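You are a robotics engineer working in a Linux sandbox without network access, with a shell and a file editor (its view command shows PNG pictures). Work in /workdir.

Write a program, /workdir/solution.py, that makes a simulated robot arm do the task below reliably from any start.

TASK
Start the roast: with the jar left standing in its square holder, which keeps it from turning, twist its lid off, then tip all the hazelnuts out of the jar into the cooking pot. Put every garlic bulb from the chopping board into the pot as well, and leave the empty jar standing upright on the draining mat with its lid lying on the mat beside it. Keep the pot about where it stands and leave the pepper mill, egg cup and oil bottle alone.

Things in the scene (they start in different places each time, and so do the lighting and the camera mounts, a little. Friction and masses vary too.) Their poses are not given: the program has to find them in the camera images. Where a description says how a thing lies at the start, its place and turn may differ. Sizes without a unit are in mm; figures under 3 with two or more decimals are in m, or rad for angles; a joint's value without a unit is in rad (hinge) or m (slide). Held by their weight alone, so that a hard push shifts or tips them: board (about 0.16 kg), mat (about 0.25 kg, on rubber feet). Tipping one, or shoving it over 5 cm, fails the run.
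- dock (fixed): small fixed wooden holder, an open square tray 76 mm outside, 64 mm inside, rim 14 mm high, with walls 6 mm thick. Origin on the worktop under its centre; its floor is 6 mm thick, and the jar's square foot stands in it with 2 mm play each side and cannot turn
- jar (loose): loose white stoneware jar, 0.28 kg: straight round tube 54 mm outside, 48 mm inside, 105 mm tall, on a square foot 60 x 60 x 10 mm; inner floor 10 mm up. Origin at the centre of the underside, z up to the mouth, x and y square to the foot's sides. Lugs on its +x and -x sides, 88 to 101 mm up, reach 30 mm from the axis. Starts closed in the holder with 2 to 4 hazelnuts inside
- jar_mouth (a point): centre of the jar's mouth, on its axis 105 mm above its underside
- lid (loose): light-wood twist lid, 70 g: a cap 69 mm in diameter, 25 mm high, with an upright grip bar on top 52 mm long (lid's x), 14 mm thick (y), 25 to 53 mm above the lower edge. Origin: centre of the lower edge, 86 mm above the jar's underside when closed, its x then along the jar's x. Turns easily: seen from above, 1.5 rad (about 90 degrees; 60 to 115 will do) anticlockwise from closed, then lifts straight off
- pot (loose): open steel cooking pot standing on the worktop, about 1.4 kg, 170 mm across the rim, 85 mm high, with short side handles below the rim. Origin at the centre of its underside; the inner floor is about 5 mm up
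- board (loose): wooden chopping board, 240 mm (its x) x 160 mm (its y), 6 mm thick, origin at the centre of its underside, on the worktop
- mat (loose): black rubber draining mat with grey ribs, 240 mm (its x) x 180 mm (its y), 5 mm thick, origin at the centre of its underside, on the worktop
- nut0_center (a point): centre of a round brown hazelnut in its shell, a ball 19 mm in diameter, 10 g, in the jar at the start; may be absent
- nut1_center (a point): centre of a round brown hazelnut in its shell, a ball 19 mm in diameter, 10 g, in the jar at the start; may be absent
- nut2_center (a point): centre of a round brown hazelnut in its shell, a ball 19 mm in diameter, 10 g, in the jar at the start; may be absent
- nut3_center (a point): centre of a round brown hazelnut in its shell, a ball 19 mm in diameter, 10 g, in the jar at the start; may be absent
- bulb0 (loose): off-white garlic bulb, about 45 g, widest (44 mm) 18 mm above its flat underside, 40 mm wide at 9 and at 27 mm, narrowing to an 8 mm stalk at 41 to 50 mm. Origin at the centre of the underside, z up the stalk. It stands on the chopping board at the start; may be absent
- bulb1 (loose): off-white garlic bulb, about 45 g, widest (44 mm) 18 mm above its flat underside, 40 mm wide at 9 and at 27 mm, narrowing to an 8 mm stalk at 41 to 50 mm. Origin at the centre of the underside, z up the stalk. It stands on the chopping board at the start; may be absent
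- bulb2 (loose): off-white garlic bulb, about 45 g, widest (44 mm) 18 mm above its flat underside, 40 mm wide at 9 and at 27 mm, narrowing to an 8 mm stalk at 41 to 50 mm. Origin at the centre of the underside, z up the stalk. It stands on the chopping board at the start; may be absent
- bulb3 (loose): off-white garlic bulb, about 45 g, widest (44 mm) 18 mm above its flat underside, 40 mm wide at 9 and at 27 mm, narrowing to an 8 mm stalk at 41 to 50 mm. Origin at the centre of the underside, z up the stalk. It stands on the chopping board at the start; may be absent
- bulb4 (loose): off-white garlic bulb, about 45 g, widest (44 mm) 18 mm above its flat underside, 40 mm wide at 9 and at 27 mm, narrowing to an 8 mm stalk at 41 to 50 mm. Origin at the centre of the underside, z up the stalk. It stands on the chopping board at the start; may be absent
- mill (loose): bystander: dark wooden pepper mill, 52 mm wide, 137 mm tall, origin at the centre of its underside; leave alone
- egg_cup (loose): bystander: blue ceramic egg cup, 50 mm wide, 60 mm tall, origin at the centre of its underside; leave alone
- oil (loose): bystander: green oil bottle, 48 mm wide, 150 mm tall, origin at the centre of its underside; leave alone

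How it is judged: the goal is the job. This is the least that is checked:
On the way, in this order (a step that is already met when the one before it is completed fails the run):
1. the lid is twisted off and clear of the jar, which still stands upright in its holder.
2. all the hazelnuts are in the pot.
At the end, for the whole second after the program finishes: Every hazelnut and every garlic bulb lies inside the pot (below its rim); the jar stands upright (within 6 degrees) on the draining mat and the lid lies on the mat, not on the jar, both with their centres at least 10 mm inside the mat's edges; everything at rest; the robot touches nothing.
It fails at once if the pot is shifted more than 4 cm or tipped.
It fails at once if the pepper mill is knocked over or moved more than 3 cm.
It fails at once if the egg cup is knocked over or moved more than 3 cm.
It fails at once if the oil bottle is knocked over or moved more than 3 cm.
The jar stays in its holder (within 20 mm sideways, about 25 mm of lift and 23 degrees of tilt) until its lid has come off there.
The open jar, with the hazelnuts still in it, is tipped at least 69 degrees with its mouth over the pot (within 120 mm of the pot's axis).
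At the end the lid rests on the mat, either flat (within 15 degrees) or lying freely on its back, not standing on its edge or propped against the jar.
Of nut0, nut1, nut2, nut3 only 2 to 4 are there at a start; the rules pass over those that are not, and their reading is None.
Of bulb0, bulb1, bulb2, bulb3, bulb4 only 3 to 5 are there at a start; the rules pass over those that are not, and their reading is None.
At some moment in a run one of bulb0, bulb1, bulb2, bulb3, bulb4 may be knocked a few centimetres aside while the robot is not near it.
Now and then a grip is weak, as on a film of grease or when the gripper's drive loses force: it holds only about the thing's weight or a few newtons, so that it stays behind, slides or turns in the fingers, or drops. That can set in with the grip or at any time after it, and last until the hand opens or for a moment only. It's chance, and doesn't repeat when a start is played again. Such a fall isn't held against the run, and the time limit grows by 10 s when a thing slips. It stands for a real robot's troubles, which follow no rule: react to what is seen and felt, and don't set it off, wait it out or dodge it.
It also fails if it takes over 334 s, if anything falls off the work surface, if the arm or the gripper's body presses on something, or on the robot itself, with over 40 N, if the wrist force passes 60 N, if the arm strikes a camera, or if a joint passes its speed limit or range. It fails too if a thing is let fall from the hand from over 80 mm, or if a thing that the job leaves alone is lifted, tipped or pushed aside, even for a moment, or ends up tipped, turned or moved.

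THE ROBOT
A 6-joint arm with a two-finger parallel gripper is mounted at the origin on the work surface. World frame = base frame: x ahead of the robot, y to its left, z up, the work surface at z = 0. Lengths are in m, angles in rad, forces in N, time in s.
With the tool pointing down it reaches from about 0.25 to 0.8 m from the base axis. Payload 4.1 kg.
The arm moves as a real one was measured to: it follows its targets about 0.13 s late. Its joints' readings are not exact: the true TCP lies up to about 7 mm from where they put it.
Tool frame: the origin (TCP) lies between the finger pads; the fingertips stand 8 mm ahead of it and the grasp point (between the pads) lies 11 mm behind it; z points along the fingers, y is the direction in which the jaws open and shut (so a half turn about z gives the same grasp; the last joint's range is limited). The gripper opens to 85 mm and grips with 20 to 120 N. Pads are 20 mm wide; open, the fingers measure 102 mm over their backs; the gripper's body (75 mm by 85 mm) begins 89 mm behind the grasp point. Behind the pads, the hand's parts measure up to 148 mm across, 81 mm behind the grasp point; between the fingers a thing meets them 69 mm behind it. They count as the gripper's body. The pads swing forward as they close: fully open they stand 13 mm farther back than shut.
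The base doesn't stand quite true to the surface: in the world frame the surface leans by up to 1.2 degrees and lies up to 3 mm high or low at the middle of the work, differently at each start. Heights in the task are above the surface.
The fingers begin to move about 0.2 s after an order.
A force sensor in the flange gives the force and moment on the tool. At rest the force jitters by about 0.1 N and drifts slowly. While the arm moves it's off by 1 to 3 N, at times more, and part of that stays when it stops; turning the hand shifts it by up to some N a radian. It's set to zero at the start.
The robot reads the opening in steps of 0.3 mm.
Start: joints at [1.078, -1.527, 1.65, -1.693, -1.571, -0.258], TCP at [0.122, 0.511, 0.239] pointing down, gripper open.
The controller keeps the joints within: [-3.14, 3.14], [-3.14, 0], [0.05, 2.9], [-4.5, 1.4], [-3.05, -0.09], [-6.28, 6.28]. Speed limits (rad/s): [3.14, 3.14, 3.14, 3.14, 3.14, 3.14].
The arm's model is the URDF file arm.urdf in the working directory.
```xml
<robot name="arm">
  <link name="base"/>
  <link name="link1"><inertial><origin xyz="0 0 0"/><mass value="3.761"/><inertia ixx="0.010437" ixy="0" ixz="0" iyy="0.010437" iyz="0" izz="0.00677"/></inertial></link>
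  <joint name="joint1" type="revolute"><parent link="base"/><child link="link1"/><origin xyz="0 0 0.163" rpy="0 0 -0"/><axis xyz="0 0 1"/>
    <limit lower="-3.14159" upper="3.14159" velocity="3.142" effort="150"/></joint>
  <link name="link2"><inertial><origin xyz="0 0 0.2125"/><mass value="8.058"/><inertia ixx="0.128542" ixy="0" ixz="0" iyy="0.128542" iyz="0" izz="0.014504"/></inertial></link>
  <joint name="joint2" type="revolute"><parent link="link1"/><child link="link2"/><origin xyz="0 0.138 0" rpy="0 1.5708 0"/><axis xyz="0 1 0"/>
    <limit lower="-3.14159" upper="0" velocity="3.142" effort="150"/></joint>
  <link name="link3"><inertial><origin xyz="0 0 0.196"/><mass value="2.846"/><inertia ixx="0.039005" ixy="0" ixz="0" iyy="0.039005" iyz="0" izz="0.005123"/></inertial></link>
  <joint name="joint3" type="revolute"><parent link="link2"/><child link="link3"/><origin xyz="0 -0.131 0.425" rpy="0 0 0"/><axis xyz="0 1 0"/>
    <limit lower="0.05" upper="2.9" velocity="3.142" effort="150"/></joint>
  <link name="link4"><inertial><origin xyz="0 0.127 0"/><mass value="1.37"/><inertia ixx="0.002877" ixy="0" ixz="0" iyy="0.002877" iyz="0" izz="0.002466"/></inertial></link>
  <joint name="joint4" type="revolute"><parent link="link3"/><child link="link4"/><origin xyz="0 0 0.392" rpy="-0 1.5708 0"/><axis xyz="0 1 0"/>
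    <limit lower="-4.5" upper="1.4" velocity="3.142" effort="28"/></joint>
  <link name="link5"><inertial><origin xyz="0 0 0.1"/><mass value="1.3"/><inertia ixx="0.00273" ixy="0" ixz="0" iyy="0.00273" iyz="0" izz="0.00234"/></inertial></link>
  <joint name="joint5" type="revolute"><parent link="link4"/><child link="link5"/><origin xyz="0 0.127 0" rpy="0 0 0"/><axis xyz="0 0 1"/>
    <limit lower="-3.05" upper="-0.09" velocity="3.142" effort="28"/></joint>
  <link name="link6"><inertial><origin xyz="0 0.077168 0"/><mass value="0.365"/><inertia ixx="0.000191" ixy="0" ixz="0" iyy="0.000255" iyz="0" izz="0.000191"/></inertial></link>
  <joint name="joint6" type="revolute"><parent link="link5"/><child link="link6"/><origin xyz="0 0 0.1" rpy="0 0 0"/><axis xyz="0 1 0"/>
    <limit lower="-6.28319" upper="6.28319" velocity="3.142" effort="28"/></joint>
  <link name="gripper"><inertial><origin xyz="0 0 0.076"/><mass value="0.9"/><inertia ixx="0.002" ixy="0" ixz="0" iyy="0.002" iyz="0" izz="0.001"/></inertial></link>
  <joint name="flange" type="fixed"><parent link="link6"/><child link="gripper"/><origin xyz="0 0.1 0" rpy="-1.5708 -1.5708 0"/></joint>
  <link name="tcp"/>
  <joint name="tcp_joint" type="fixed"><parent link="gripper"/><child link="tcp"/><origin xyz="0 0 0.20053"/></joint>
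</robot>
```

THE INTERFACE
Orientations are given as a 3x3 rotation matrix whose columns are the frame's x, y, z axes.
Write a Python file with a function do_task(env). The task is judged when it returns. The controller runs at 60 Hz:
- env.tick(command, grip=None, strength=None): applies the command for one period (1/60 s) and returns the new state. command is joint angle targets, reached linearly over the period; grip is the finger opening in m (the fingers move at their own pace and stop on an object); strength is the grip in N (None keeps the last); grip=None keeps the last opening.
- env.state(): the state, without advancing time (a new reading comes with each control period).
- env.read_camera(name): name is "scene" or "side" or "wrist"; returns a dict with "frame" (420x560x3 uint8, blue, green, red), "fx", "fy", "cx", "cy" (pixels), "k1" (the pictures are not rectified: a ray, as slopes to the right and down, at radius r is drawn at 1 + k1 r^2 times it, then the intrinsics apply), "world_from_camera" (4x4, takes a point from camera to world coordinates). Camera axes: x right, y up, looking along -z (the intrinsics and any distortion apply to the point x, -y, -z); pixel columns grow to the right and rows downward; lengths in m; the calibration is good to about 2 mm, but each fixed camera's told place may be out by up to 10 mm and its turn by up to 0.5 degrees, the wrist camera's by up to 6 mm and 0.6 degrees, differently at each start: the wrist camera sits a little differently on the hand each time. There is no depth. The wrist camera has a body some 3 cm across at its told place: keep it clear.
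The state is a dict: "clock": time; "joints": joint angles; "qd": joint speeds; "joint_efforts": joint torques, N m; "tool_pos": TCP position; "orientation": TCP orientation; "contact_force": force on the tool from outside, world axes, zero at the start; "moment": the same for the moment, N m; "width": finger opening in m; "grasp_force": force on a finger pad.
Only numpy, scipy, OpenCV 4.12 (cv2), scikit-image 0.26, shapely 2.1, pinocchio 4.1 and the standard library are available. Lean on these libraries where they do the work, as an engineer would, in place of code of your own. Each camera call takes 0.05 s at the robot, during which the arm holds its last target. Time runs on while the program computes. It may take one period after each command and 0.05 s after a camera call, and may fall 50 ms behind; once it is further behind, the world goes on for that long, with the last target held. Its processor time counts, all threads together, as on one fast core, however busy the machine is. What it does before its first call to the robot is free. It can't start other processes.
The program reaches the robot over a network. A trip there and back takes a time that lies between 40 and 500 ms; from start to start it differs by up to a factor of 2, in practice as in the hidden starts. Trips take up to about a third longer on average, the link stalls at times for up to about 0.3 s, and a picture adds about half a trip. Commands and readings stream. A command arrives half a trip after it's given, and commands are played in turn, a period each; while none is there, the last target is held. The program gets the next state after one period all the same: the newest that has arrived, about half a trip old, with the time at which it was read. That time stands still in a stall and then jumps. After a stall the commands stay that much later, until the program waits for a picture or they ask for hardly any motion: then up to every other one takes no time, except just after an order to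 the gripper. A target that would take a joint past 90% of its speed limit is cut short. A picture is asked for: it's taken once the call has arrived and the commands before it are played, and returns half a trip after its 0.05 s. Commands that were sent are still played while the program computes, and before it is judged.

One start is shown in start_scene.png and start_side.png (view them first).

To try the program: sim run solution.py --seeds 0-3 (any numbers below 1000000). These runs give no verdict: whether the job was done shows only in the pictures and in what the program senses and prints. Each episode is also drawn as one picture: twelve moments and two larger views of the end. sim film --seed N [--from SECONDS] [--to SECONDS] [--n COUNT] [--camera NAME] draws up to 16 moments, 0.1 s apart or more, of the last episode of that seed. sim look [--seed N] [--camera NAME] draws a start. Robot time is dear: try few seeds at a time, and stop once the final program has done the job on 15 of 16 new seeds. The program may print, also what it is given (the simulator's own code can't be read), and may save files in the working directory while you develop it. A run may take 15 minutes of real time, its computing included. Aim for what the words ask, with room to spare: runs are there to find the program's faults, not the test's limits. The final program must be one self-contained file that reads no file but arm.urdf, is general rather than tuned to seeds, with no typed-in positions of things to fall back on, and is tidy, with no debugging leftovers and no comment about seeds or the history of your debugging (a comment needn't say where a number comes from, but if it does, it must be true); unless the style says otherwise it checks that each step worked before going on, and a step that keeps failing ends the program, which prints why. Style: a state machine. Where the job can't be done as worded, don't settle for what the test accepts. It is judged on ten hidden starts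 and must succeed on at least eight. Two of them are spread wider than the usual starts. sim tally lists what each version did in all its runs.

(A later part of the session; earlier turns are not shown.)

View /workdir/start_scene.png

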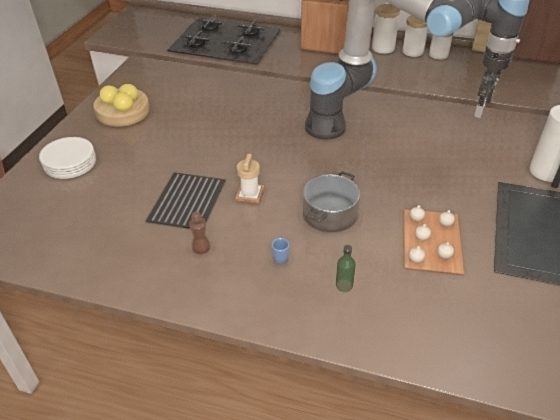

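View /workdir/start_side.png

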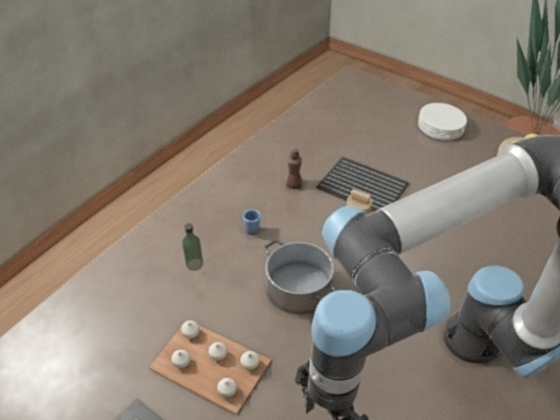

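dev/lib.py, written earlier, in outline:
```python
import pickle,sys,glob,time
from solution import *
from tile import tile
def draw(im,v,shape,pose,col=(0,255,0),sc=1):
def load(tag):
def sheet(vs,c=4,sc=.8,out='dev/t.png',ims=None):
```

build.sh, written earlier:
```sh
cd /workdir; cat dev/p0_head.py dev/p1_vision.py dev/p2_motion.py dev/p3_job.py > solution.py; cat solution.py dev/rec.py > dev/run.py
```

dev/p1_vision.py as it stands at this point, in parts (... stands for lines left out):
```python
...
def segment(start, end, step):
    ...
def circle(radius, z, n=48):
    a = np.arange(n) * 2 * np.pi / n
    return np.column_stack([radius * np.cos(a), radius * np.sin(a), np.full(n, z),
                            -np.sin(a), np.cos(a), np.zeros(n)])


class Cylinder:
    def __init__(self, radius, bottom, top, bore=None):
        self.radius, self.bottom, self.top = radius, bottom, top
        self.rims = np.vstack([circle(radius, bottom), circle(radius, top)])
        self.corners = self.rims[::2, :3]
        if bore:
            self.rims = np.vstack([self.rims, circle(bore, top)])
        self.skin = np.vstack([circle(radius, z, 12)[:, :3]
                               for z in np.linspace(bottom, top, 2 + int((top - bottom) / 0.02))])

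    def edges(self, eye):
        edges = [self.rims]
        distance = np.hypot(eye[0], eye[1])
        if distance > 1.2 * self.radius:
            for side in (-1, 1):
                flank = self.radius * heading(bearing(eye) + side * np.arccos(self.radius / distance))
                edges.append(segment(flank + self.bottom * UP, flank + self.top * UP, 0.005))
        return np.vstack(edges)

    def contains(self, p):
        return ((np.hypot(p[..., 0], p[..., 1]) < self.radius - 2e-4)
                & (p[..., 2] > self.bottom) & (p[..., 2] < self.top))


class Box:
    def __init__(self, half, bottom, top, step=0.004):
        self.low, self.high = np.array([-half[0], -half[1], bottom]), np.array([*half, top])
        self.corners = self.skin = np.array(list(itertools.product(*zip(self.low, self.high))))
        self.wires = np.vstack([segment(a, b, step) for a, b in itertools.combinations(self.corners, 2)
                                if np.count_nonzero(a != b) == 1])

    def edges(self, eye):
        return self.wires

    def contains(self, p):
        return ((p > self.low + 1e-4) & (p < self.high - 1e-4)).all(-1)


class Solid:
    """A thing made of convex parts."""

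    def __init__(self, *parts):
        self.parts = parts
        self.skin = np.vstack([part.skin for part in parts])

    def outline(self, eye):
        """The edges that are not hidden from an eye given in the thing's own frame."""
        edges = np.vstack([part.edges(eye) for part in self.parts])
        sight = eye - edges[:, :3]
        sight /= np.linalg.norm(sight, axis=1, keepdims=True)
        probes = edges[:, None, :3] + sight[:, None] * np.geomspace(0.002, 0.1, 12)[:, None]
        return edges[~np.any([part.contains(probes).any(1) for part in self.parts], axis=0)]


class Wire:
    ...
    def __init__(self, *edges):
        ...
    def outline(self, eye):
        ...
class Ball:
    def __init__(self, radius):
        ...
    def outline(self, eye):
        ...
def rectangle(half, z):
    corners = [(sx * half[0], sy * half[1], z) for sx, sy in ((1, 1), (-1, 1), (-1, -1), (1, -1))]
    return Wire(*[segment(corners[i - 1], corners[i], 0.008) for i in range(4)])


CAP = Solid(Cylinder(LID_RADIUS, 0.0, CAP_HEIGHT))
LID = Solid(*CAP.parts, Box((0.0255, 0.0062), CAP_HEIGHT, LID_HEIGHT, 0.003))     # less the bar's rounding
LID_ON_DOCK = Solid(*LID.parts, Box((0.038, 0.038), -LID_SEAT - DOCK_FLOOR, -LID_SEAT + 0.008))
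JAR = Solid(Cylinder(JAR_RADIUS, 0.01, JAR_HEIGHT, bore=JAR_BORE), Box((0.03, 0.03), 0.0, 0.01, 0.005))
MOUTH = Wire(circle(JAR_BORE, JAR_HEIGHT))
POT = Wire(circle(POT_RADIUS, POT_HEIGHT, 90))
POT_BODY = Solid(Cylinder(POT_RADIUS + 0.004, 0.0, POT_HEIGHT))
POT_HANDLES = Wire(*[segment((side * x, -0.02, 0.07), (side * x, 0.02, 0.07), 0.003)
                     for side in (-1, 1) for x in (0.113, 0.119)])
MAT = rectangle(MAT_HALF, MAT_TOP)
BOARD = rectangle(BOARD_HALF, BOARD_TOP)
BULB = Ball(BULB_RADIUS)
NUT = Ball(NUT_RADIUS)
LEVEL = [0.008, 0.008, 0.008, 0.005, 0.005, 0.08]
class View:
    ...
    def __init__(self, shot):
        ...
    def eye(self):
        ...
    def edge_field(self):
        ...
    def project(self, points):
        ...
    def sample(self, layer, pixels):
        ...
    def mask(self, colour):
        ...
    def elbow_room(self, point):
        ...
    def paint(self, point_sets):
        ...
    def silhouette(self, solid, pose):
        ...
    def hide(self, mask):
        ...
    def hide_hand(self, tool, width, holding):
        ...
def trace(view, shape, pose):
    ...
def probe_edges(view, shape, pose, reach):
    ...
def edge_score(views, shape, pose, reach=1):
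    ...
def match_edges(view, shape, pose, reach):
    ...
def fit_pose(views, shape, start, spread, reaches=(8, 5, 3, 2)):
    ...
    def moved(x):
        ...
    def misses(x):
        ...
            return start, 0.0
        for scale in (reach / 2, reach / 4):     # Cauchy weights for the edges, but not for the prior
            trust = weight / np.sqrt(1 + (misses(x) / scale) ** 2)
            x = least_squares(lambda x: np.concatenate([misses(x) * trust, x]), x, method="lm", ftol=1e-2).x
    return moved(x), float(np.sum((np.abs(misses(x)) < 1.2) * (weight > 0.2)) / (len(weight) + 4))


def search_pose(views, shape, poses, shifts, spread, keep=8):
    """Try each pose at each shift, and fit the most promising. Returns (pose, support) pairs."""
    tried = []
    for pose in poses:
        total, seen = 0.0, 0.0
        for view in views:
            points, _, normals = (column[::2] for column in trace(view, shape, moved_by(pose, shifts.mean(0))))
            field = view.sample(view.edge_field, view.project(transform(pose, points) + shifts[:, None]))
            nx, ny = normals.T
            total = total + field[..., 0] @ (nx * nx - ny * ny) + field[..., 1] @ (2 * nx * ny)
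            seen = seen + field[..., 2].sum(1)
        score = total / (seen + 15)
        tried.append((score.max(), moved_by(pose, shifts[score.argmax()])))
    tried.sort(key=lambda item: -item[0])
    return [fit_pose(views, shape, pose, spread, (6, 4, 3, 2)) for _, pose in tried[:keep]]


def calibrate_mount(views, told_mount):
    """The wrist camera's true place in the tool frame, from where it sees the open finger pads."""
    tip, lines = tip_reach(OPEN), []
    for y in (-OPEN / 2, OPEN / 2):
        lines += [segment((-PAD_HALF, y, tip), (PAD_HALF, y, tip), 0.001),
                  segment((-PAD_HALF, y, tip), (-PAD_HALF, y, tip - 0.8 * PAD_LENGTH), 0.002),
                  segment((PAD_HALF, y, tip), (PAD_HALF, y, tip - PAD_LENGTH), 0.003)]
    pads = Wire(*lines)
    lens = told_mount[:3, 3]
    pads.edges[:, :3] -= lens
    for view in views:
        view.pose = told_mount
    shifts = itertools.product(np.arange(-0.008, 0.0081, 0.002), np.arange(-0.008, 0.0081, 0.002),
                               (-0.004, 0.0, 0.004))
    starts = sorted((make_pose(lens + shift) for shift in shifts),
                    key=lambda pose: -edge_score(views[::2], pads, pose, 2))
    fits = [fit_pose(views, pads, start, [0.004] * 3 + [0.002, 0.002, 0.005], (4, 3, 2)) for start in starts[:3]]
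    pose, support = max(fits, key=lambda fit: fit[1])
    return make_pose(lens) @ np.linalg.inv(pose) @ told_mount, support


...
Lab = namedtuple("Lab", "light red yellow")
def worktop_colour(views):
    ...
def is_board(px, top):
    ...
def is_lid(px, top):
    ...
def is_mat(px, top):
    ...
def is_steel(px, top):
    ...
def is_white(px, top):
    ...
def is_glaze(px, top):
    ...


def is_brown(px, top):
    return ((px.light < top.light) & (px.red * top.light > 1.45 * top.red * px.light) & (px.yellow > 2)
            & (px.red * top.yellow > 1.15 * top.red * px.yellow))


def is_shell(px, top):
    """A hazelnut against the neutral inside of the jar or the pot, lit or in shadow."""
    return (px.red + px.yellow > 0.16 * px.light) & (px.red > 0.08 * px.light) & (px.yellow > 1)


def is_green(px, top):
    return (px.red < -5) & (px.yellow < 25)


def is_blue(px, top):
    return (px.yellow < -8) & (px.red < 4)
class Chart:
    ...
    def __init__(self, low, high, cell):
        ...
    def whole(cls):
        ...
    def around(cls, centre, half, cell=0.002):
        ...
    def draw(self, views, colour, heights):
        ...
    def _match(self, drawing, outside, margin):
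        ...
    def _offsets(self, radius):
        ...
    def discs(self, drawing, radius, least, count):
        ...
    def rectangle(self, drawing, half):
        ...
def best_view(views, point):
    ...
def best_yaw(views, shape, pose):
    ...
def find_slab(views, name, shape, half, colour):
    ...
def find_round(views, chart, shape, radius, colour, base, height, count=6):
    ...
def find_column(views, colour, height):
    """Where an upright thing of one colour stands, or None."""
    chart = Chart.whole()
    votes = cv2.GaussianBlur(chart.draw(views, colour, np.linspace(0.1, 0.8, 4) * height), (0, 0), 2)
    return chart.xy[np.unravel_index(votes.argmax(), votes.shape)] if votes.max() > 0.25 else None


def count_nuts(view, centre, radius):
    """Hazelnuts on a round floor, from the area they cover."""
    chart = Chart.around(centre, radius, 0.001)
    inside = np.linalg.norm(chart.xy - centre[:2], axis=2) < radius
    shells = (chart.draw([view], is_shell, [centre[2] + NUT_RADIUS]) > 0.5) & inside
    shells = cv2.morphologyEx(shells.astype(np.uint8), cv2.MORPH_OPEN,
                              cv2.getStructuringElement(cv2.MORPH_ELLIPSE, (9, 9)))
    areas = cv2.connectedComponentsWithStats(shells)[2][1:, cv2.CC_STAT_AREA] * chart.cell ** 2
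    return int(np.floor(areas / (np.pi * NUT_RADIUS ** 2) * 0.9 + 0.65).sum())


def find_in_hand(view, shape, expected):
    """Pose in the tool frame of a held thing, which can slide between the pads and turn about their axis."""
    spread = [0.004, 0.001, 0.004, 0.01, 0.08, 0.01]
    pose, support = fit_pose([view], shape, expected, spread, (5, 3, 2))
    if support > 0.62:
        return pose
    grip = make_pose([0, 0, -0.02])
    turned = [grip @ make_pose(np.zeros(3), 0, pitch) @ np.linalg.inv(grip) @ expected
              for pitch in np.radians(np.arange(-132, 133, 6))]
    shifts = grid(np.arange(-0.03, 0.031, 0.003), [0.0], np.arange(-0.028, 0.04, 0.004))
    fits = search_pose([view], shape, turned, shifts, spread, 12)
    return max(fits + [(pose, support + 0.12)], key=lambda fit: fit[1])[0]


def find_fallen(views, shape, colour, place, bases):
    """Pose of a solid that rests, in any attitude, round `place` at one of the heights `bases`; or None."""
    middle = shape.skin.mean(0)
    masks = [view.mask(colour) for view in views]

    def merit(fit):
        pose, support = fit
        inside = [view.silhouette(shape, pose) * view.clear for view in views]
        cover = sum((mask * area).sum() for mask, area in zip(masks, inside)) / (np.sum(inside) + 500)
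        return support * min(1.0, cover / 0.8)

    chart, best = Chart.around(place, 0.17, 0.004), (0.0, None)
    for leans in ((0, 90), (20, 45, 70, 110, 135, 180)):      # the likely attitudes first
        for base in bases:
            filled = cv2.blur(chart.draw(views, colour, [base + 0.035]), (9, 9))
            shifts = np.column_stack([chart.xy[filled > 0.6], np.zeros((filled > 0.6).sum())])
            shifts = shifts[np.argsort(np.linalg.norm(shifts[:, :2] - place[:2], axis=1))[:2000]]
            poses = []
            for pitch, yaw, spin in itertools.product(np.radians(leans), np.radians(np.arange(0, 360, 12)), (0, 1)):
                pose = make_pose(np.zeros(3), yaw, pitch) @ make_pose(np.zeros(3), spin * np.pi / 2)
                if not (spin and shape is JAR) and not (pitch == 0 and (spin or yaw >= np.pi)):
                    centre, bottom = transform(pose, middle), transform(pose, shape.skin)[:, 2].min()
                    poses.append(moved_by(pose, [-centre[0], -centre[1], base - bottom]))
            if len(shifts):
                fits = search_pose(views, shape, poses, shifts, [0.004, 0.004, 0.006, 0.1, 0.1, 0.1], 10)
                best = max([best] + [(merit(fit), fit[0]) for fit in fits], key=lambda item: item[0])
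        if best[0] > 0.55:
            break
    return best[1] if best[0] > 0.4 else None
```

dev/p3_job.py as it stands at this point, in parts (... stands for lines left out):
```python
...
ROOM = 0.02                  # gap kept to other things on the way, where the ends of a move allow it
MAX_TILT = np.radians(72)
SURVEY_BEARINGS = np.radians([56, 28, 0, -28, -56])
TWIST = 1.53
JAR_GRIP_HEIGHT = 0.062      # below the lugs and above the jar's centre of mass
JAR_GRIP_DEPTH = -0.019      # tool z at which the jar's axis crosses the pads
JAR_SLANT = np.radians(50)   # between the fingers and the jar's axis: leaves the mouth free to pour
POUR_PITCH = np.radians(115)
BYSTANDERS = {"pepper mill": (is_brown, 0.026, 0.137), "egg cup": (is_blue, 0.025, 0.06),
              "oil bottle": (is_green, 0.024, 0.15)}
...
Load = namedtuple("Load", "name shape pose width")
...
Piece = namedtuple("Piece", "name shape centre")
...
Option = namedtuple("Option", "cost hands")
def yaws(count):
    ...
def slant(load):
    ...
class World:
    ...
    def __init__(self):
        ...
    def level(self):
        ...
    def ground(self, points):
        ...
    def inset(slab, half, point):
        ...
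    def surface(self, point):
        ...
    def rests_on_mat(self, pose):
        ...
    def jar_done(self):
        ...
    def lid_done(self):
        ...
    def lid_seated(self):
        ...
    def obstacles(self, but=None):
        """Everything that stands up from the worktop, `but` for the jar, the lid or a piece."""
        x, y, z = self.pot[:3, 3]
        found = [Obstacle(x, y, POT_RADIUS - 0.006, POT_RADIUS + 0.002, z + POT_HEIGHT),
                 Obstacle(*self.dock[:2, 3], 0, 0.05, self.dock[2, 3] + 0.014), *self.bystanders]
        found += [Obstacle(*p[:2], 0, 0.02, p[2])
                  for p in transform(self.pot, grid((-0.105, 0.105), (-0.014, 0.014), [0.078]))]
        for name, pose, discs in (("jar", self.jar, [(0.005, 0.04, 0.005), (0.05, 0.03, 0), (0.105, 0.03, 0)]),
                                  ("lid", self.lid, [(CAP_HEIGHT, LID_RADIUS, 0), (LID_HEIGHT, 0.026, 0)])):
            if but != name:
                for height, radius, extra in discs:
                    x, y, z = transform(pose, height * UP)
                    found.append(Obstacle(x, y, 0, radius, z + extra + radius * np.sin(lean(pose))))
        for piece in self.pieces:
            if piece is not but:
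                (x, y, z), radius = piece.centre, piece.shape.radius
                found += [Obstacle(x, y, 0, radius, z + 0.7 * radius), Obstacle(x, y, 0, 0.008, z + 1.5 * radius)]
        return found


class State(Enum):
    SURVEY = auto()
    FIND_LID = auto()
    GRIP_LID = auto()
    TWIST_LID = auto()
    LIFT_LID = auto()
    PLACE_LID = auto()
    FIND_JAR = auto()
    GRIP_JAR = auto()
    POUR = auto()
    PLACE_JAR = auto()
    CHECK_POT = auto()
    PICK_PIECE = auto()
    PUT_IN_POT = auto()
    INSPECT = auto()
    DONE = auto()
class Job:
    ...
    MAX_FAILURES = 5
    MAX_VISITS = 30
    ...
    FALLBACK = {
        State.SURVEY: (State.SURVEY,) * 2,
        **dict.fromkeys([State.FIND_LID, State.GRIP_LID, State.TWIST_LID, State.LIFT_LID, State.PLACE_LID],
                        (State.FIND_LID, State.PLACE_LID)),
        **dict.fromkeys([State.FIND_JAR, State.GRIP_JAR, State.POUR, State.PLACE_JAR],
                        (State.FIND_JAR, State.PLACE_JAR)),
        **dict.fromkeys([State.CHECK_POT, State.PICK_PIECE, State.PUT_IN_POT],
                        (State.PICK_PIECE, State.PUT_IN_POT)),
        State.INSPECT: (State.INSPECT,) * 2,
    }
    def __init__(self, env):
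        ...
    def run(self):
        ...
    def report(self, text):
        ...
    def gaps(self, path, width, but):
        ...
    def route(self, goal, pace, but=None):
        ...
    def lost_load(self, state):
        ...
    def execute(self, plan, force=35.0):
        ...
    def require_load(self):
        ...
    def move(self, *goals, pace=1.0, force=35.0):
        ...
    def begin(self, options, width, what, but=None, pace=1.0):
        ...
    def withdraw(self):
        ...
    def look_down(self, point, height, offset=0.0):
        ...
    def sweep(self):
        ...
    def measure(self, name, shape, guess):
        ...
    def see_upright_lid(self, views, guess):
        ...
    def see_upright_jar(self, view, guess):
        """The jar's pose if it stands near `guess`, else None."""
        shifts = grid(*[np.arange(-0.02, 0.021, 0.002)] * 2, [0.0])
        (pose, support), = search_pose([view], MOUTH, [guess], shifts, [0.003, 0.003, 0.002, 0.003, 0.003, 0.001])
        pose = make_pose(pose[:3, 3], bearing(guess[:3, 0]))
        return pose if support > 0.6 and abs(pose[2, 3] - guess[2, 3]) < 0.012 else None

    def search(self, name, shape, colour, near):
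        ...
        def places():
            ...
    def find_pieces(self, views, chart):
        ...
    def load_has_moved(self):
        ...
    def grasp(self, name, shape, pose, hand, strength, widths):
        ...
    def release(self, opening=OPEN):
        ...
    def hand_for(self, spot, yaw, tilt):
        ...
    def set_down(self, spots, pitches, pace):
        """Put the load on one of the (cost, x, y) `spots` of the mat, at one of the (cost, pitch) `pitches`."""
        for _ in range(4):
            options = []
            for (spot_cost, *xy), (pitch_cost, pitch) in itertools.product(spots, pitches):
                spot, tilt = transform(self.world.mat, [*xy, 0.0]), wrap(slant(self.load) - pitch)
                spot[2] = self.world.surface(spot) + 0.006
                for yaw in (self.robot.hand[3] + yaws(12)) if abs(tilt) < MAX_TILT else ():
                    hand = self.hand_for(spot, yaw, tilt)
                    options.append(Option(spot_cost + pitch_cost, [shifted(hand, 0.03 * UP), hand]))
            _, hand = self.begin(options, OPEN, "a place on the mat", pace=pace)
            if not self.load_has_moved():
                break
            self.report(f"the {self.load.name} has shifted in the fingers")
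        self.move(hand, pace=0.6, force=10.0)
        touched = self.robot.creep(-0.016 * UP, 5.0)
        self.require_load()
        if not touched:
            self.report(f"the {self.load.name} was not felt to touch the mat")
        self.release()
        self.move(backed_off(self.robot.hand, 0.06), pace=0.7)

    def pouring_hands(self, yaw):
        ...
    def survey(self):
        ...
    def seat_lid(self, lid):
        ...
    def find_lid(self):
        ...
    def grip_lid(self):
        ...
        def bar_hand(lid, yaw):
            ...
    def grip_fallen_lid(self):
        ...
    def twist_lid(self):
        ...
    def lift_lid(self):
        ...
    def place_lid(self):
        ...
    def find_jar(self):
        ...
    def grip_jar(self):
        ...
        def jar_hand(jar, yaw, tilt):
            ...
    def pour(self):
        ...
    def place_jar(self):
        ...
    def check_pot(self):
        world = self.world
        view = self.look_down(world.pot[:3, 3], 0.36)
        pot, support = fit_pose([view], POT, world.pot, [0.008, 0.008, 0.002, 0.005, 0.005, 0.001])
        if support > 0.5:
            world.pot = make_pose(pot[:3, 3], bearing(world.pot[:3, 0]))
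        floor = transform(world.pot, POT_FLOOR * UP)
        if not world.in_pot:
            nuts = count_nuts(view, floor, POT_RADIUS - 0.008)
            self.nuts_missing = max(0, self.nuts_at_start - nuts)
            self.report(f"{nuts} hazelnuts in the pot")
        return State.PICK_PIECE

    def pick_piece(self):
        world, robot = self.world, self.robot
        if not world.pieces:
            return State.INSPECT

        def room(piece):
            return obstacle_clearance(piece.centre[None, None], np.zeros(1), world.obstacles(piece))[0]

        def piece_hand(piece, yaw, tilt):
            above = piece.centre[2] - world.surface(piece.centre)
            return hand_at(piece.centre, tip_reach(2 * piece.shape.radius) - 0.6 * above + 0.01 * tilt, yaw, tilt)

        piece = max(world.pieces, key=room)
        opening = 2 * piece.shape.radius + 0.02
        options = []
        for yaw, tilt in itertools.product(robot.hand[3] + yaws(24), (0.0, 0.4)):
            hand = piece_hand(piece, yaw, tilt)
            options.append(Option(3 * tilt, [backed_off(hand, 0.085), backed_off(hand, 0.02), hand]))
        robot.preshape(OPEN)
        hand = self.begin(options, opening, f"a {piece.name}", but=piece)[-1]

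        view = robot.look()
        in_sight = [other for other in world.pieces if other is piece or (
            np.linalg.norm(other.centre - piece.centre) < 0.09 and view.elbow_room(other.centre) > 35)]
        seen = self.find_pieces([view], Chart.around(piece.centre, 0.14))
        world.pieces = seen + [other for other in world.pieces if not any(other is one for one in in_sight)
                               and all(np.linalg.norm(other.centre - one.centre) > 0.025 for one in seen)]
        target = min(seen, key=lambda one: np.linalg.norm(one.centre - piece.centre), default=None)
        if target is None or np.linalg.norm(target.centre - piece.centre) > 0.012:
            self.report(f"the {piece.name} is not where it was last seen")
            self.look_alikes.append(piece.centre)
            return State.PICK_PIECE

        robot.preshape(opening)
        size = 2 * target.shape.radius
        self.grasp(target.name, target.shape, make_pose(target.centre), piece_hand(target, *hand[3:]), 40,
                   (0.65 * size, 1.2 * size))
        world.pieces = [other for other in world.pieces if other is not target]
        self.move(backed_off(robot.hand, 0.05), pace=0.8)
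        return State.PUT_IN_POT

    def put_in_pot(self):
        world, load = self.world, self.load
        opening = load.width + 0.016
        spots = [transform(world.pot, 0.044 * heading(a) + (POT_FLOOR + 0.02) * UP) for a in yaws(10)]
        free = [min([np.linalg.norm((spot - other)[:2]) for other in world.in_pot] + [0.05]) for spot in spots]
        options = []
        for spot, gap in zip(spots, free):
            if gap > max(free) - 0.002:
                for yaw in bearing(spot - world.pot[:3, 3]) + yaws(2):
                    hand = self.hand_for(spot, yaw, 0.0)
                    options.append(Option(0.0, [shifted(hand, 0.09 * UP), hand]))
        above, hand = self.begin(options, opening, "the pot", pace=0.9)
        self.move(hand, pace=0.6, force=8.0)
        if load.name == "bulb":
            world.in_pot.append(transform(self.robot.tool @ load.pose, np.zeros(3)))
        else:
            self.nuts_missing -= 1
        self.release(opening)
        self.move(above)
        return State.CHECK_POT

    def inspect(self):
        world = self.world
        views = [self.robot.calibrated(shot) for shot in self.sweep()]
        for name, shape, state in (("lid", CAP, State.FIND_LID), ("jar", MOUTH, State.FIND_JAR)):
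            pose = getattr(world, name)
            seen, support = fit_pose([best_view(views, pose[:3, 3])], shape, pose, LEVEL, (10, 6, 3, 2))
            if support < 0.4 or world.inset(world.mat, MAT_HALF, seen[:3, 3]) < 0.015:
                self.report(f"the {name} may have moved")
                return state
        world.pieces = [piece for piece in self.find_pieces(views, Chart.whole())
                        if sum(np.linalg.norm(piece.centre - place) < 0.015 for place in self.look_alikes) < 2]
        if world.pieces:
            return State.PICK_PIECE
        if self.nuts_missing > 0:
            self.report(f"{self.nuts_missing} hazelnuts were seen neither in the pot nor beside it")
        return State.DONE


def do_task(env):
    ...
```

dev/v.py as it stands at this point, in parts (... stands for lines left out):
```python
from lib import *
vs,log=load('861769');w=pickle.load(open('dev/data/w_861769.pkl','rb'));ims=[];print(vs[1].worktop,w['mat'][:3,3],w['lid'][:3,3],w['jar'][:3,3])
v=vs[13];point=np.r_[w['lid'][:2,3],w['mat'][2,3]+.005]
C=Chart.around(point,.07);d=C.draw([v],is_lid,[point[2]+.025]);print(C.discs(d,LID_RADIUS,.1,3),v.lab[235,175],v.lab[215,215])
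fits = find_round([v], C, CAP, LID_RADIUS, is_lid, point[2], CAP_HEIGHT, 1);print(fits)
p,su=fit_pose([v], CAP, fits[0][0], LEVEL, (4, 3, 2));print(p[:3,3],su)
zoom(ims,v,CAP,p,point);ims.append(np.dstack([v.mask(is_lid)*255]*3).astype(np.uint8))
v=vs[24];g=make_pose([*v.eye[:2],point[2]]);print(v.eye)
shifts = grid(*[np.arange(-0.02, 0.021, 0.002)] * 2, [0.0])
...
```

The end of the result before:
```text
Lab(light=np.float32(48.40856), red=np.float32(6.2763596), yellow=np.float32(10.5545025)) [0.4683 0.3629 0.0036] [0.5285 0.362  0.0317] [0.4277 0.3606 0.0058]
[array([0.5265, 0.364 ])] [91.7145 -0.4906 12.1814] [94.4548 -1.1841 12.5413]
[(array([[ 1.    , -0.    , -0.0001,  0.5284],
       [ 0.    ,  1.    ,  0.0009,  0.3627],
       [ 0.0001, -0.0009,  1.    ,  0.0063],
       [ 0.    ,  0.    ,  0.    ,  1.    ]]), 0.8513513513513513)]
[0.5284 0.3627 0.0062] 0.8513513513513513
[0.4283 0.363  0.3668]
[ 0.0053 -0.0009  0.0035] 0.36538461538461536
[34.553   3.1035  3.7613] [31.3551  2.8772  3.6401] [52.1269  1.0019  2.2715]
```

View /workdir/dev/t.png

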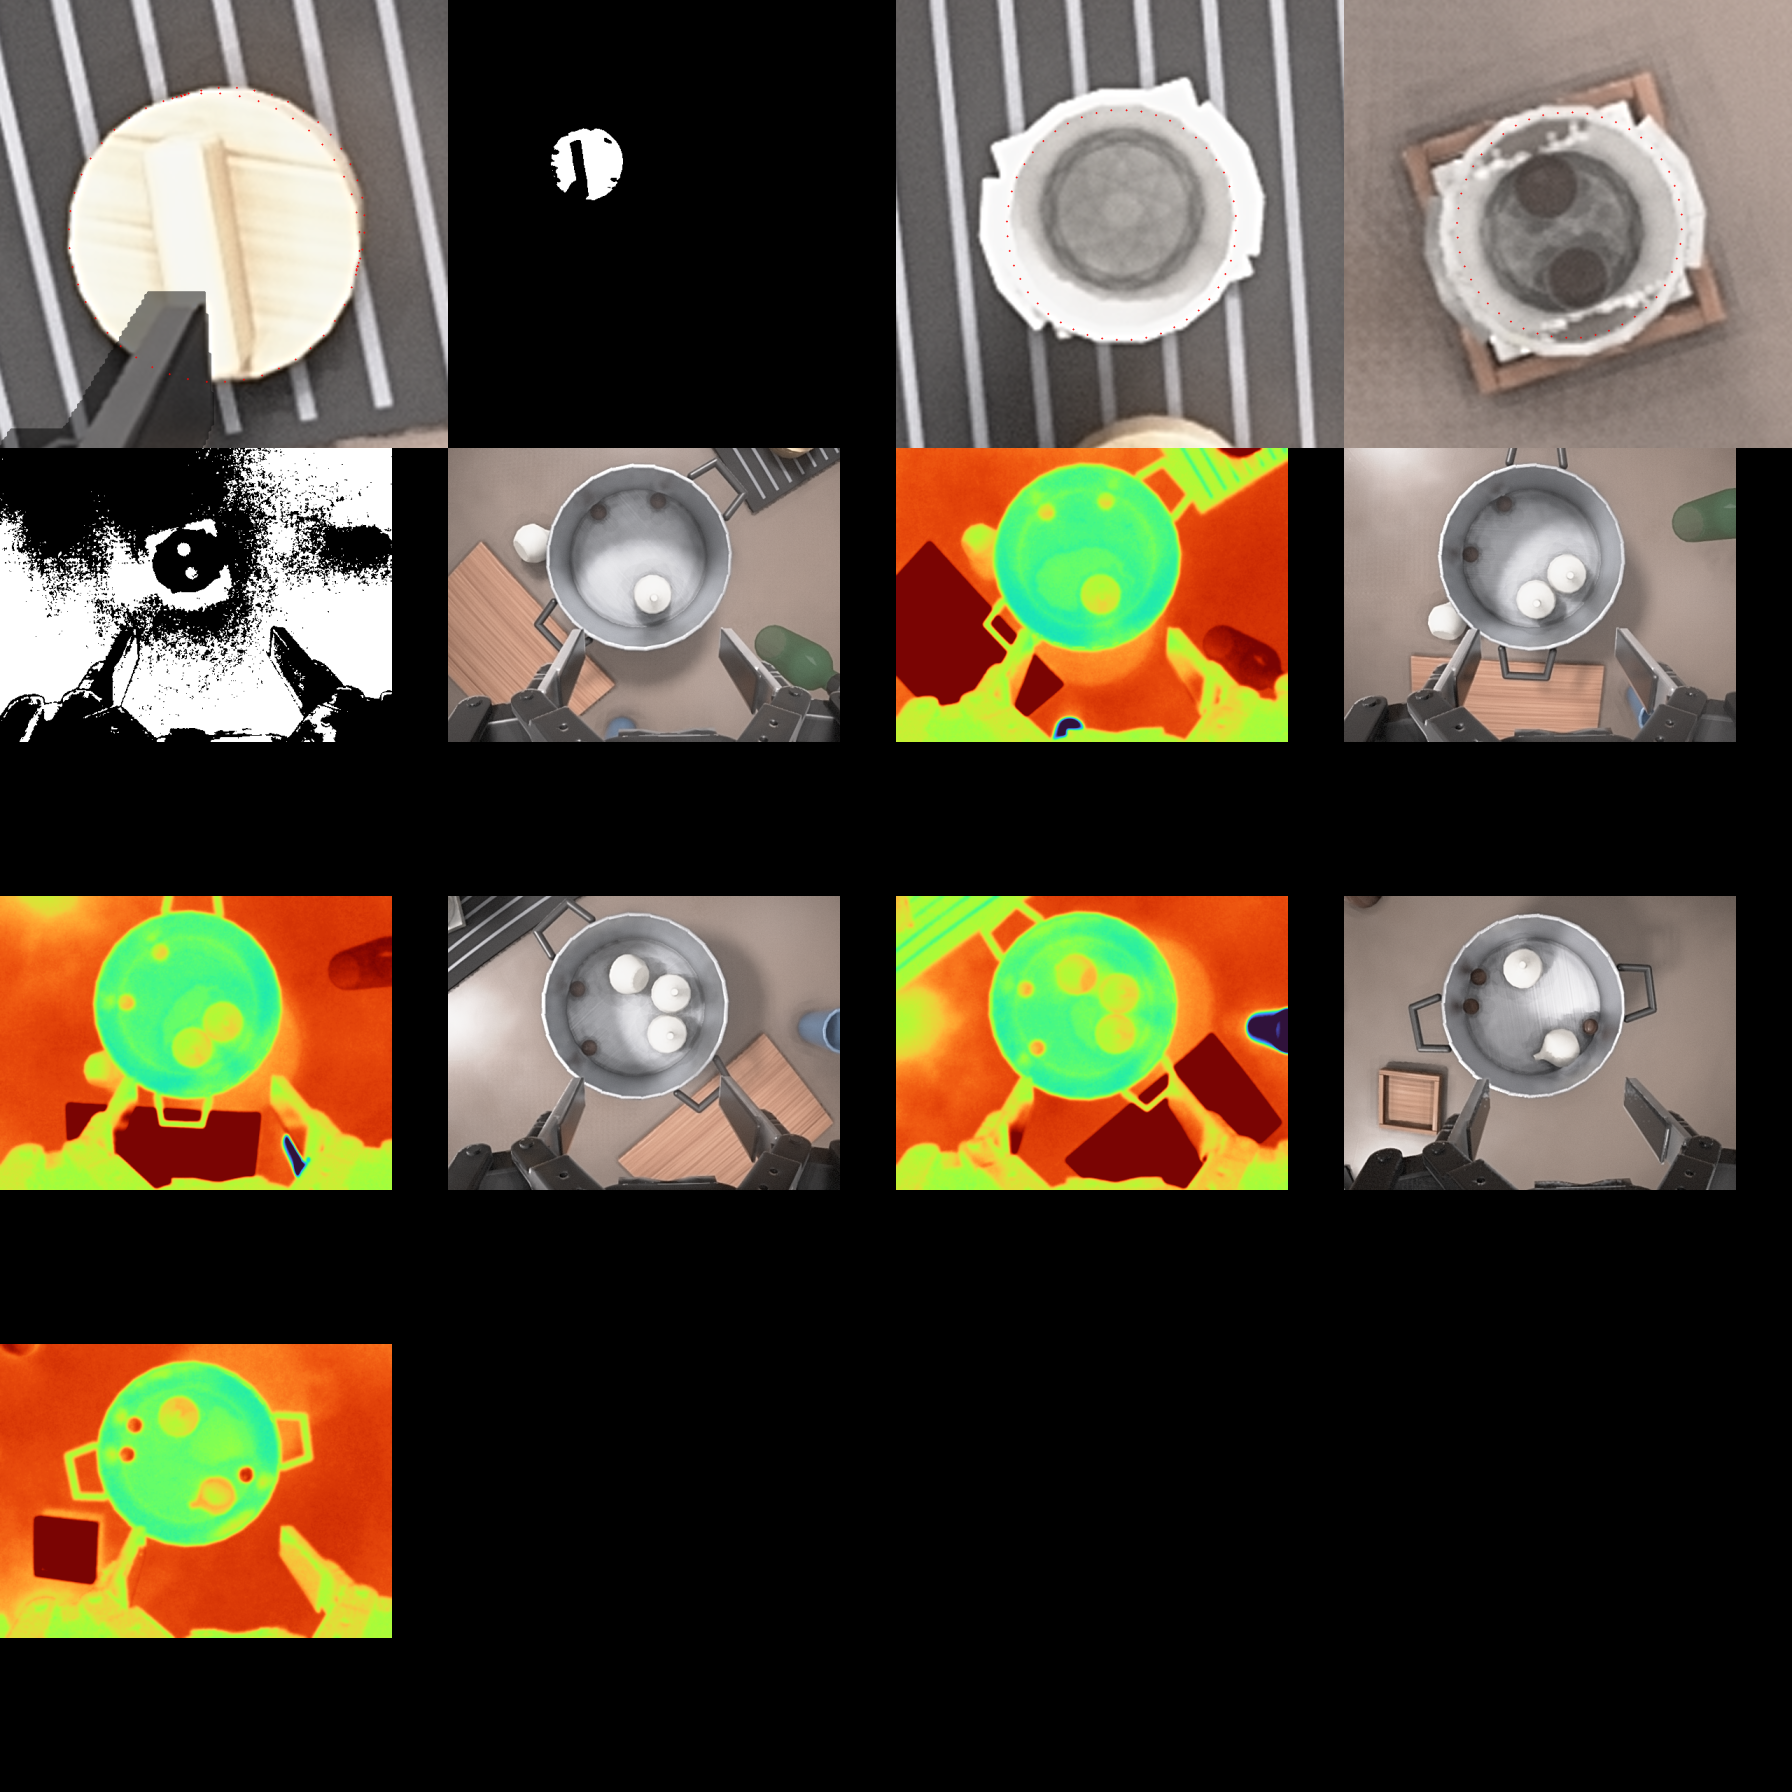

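```bash
cd /workdir; python - <<'E'
s=open('dev/p1_vision.py').read()
s=s.replace("""    def __init__(self, radius, bottom, top, bore=None):
""","""    def __init__(self, radius, bottom, top):
""").replace("""        if bore:
            self.rims = np.vstack([self.rims, circle(bore, top)])
""","")
s=s.replace('''    """A thing made of convex parts."""

    def __init__(self, *parts):
        self.parts = parts
''','''    """A thing made of convex parts, with further edges as `details`."""

    def __init__(self, *parts, details=()):
        self.parts, self.details = parts, list(details)
''').replace("edges = np.vstack([part.edges(eye) for part in self.parts])","edges = np.vstack([part.edges(eye) for part in self.parts] + self.details)")
a=s.index("JAR = Solid(");b=s.index("POT = Wire(")
s=s[:a]+'''LUGS = np.array([edge for edge in circle(0.03, 0.101) if abs(edge[0]) > 0.024])
JAR = Solid(Cylinder(JAR_RADIUS, JAR_FLOOR, JAR_HEIGHT), Box((0.03, 0.03), 0.0, JAR_FLOOR),
            details=(circle(JAR_BORE, JAR_HEIGHT), LUGS))
'''+s[b:]
a=s.index("def search_pose");b=s.index("def calibrate_mount")
s=s[:a]+'''def shift_scores(views, shape, pose, shifts):
    """How well a shape's outline lines up with the pictures' edges at each of many shifts."""
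    total, seen = 0.0, 0.0
    for view in views:
        points, _, normals = trace(view, shape, moved_by(pose, shifts.mean(0)))
        stride = 1 + len(points) // 100
        pixels = view.project(transform(pose, points[::stride]) + shifts[:, None])
        field, (nx, ny) = view.sample(view.edge_field, pixels), normals[::stride].T
        total = total + field[..., 0] @ (nx * nx - ny * ny) + field[..., 1] @ (2 * nx * ny)
        seen = seen + field[..., 2].sum(1)
    return total / (seen + 15)


def search_pose(views, shape, poses, shifts, spread, keep=8):
    """Try each pose at each shift, and fit the most promising. Returns (pose, support) pairs."""
    tried = []
    for pose in poses:
        scores = shift_scores(views, shape, pose, shifts)
        tried.append((scores.max(), moved_by(pose, shifts[scores.argmax()])))
    tried.sort(key=lambda item: -item[0])
    return [fit_pose(views, shape, pose, spread, (5, 4, 3, 2)) for _, pose in tried[:keep]]


'''+s[b:]
a=s.index("def is_shell");b=s.index("def is_green")
s=s[:a]+s[b:]
a=s.index("def count_nuts");b=s.index("def find_in_hand")
s=s[:a]+'''def disc_of_points(centre, radius, step):
    offsets = grid(*[np.arange(-radius, radius, step)] * 2, [0.0])
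    return centre + offsets[np.linalg.norm(offsets, axis=1) < radius]


def best_apart(points, scores, least, spacing, count):
    """Up to `count` of the best-scoring points, no two nearer than `spacing`."""
    chosen = []
    while len(chosen) < count and scores.max() > least:
        chosen.append(points[scores.argmax()])
        scores = np.where(np.linalg.norm(points - chosen[-1], axis=1) < spacing, -np.inf, scores)
    return chosen


def count_nuts(view, floor, radius):
    """Hazelnuts on the round floor of the jar or the pot: they are redder than it, even in shadow."""
    redness = view.lab[..., 1] / (view.lab[..., 0] + 10)
    centre = floor + NUT_RADIUS * UP
    plain = np.percentile(view.sample(redness, view.project(disc_of_points(centre, radius, 0.002))), 20)
    points = disc_of_points(centre, radius - 0.7 * NUT_RADIUS, 0.0015)
    patches = view.sample(redness, view.project(points[:, None] + disc_of_points(0, 0.006, 0.002)))
    return len(best_apart(points, np.percentile(patches, 25, axis=1) - plain, 0.025, 0.016, 4))


def bulbs_in_pot(view, floor, count):
    """Centres of the `count` bulbs in the pot: round, bright and yellower than the steel."""
    points = disc_of_points(floor + BULB_WAIST * UP, POT_RADIUS - BULB_RADIUS - 0.004, 0.002)
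    colours = view.sample(view.lab, view.project(points[:, None] + disc_of_points(0, 0.016, 0.005))).mean(1)
    scores = shift_scores([view], BULB, np.eye(4), points) + 0.005 * colours[:, 0] + 0.04 * colours[:, 2]
    return best_apart(points, scores, -np.inf, 0.033, count)


'''+s[b:]
a=s.index("    chart, best = Chart.around(place")
s=s[:a]+'''    def attitudes(leans, base):
        for pitch, yaw, spin in itertools.product(np.radians(leans), np.radians(np.arange(0, 360, 10)), (0, 1)):
            if pitch > 0 or (yaw < np.pi and not spin):
                pose = make_pose(np.zeros(3), yaw, pitch) @ make_pose(np.zeros(3), spin * np.pi / 2)
                skin = transform(pose, shape.skin)
                yield moved_by(pose, [*-skin[:, :2].mean(0), base - skin[:, 2].min()])

    chart, best = Chart.around(place, 0.17, 0.004), (0.4, None)
    # The likely attitudes come first, and an unlikely one has to fit clearly better.
    for leans, play, handicap in (((0,), 0.004, 0.0), ((90,), 0.03, 0.03), ((20, 45, 68, 110, 135, 160), 0.1, 0.08)):
        for base in bases:
            filled = cv2.blur(chart.draw(views, colour, [base + 0.035]), (9, 9)) > 0.55
            shifts = np.column_stack([chart.xy[filled], np.zeros(filled.sum())])
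            shifts = shifts[np.argsort(np.linalg.norm(shifts[:, :2] - place[:2], axis=1))[:1500]]
            if len(shifts):
                for fit in search_pose(views, shape, attitudes(leans, base), shifts,
                                       [0.004, 0.004, 0.005, play, play, 0.1], 5 + len(leans)):
                    best = max(best, (merit(fit) - handicap, fit[0]), key=lambda item: item[0])
        if best[0] > 0.6:
            break
    return best[1]


'''
s=s.replace("    middle = shape.skin.mean(0)\n    masks","    masks")
open('dev/p1_vision.py','w').write(s)

s=open('dev/p3_job.py').read()
s=s.replace("search_pose([view], MOUTH, [guess], shifts, [0.003, 0.003, 0.002, 0.003, 0.003, 0.001])\n        pose = make_pose(pose[:3, 3], bearing(guess[:3, 0]))\n        return pose if support > 0.6","search_pose([view], JAR, [guess], shifts, [0.003, 0.003, 0.002, 0.003, 0.003, 0.05])\n        pose = make_pose(pose[:3, 3], bearing(pose[:3, 0]))\n        return pose if support > 0.45")
s=s.replace('("jar", MOUTH, State.FIND_JAR)','("jar", JAR, State.FIND_JAR)')
s=s.replace("[shifted(hand, 0.03 * UP), hand]))\n            _, hand = self.begin(options, OPEN, \"a place on the mat\", pace=pace)","\n                                          [shifted(hand, 0.03 * UP), hand, backed_off(hand, 0.075)]))\n            hand = self.begin(options, OPEN, \"a place on the mat\", pace=pace)[1]").replace("pitch_cost, \n","pitch_cost,\n")
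s=s.replace("""        if not world.in_pot:
""","""        if world.in_pot:
            world.in_pot = bulbs_in_pot(view, floor, len(world.in_pot))
        else:
""")
s=s.replace("opening = 2 * piece.shape.radius + 0.02\n","opening = 2 * piece.shape.radius + 0.028       # also clears the stalk of a bulb on its side\n")
s=s.replace("""        for piece in self.pieces:
            if piece is not but:
                (x, y, z), radius = piece.centre, piece.shape.radius
                found += [Obstacle(x, y, 0, radius, z + 0.7 * radius), Obstacle(x, y, 0, 0.008, z + 1.5 * radius)]
""","""        balls = [(piece.centre, piece.shape.radius) for piece in self.pieces if piece is not but]
        for (x, y, z), radius in balls + [(centre, BULB_RADIUS) for centre in self.in_pot]:
            found += [Obstacle(x, y, 0, radius, z + 0.8 * radius), Obstacle(x, y, 0, 0.008, z + 1.5 * radius)]
""")
a=s.index("        opening = load.width + 0.016");b=s.index('        if load.name == "bulb":')
s=s[:a]+'''        opening = self.robot.width + 0.016
        floor = transform(world.pot, POT_FLOOR * UP)
        spots = np.array([floor + r * heading(a) for r, n in ((0.046, 20), (0.025, 10), (0.0, 1)) for a in yaws(n)])
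        free = cdist(spots[:, :2], np.reshape(world.in_pot, (-1, 3))[:, :2]).min(1, initial=0.055)
        options = []
        for k in np.argsort(-free, kind="stable")[:5]:
            for turn, height in itertools.product(yaws(4), (0.022, 0.04, 0.058)):
                hand = self.hand_for(spots[k] + height * UP, bearing(spots[k] - floor) + turn, 0.0)
                options.append(Option(60 * height - 200 * free[k], [shifted(hand, (0.11 - height) * UP), hand]))
        above, hand = self.begin(options, opening, "the pot", pace=0.9)
        self.move(hand, pace=0.6, force=8.0)
'''+s[b:]
open('dev/p3_job.py','w').write(s)
E
sh dev/build.sh; cat > dev/v.py <<'E'
from lib import *
ims=[]
shifts = grid(*[np.arange(-0.02, 0.021, 0.002)] * 2, [0.0])
for tag,jars,pots in (('861769',[16,24,30],[31]),('785750',[14,22],[23]),('906615',[13,28],[29])):
    vs,log=load(tag)
    for k in jars:
        v=vs[k];g=v.eye-.36*UP
        f=search_pose([v], JAR, [make_pose(g,y) for y in np.arange(0,np.pi,.15)], shifts, [0.003, 0.003, 0.002, 0.003, 0.003, 0.05],3);p,su=max(f,key=lambda f:f[1])
        print(tag,k,p[:3,3]-g,[round(s,2) for _,s in f],count_nuts(v,transform(p,.01*UP),.024));zoom(ims,v,JAR,p,transform(p,.105*UP),3,70)
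    n=0
    for k in range(pots[0],len(vs)):
        v=vs[k]
        if abs(v.eye[2]-.36)<.02:
            g=v.eye-.355*UP;print('pot',count_nuts(v,g,.077));im=v.image.copy()
            for c in bulbs_in_pot(v,g,n):draw(im,v,BULB,make_pose(c),(0,0,255))
            n+=1;ims.append(im[:,70:490])
vs,log=load('861769');w=pickle.load(open('dev/data/w_861769.pkl','rb'))
for ks,sh,col,pl in (([14,15],LID,is_lid,w['lid']),([25,26],JAR,is_glaze,w['jar'])):
    t=time.time();p=find_fallen([vs[k] for k in ks],sh,col,np.r_[pl[:2,3],.003],[.006]);print(p[:3,3],lean(p),time.time()-t,fit_pose([vs[k] for k in ks],sh,p,LEVEL,(2,))[1])
    for k in ks:zoom(ims,vs[k],sh,p,p[:3,3],3,70)
tile(ims,5,'dev/t.png',.85)
E
python dev/v.py
```

View /workdir/dev/t.png

```text
861769 16 [-0.0012 -0.0017  0.0005] [0.77, 0.61, 0.68] 2
861769 24 [ 0.0034 -0.001   0.0006] [0.53, 0.4, 0.38] 0
861769 30 [-0.0007 -0.0025  0.0007] [0.65, 0.66, 0.63] 0
pot 2
pot 2
pot 2
pot 2
785750 14 [-0.0002 -0.0006 -0.0001] [0.71, 0.68, 0.67] 3
785750 22 [-0.0024  0.0003 -0.0019] [0.68, 0.62, 0.65] 0
pot 3
pot 3
pot 3
906615 13 [-0.0005 -0.0003  0.0002] [0.67, 0.71, 0.71] 2
906615 28 [ 0.002  -0.0007 -0.0014] [0.71, 0.71, 0.64] 0
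pot 2
[0.5284 0.3626 0.0028] 0.0013565074337140903 0.26673316955566406 0.7810650887573964
[0.4313 0.3625 0.0081] 0.00853236307140173 8.777602672576904 0.6142857142857143
```

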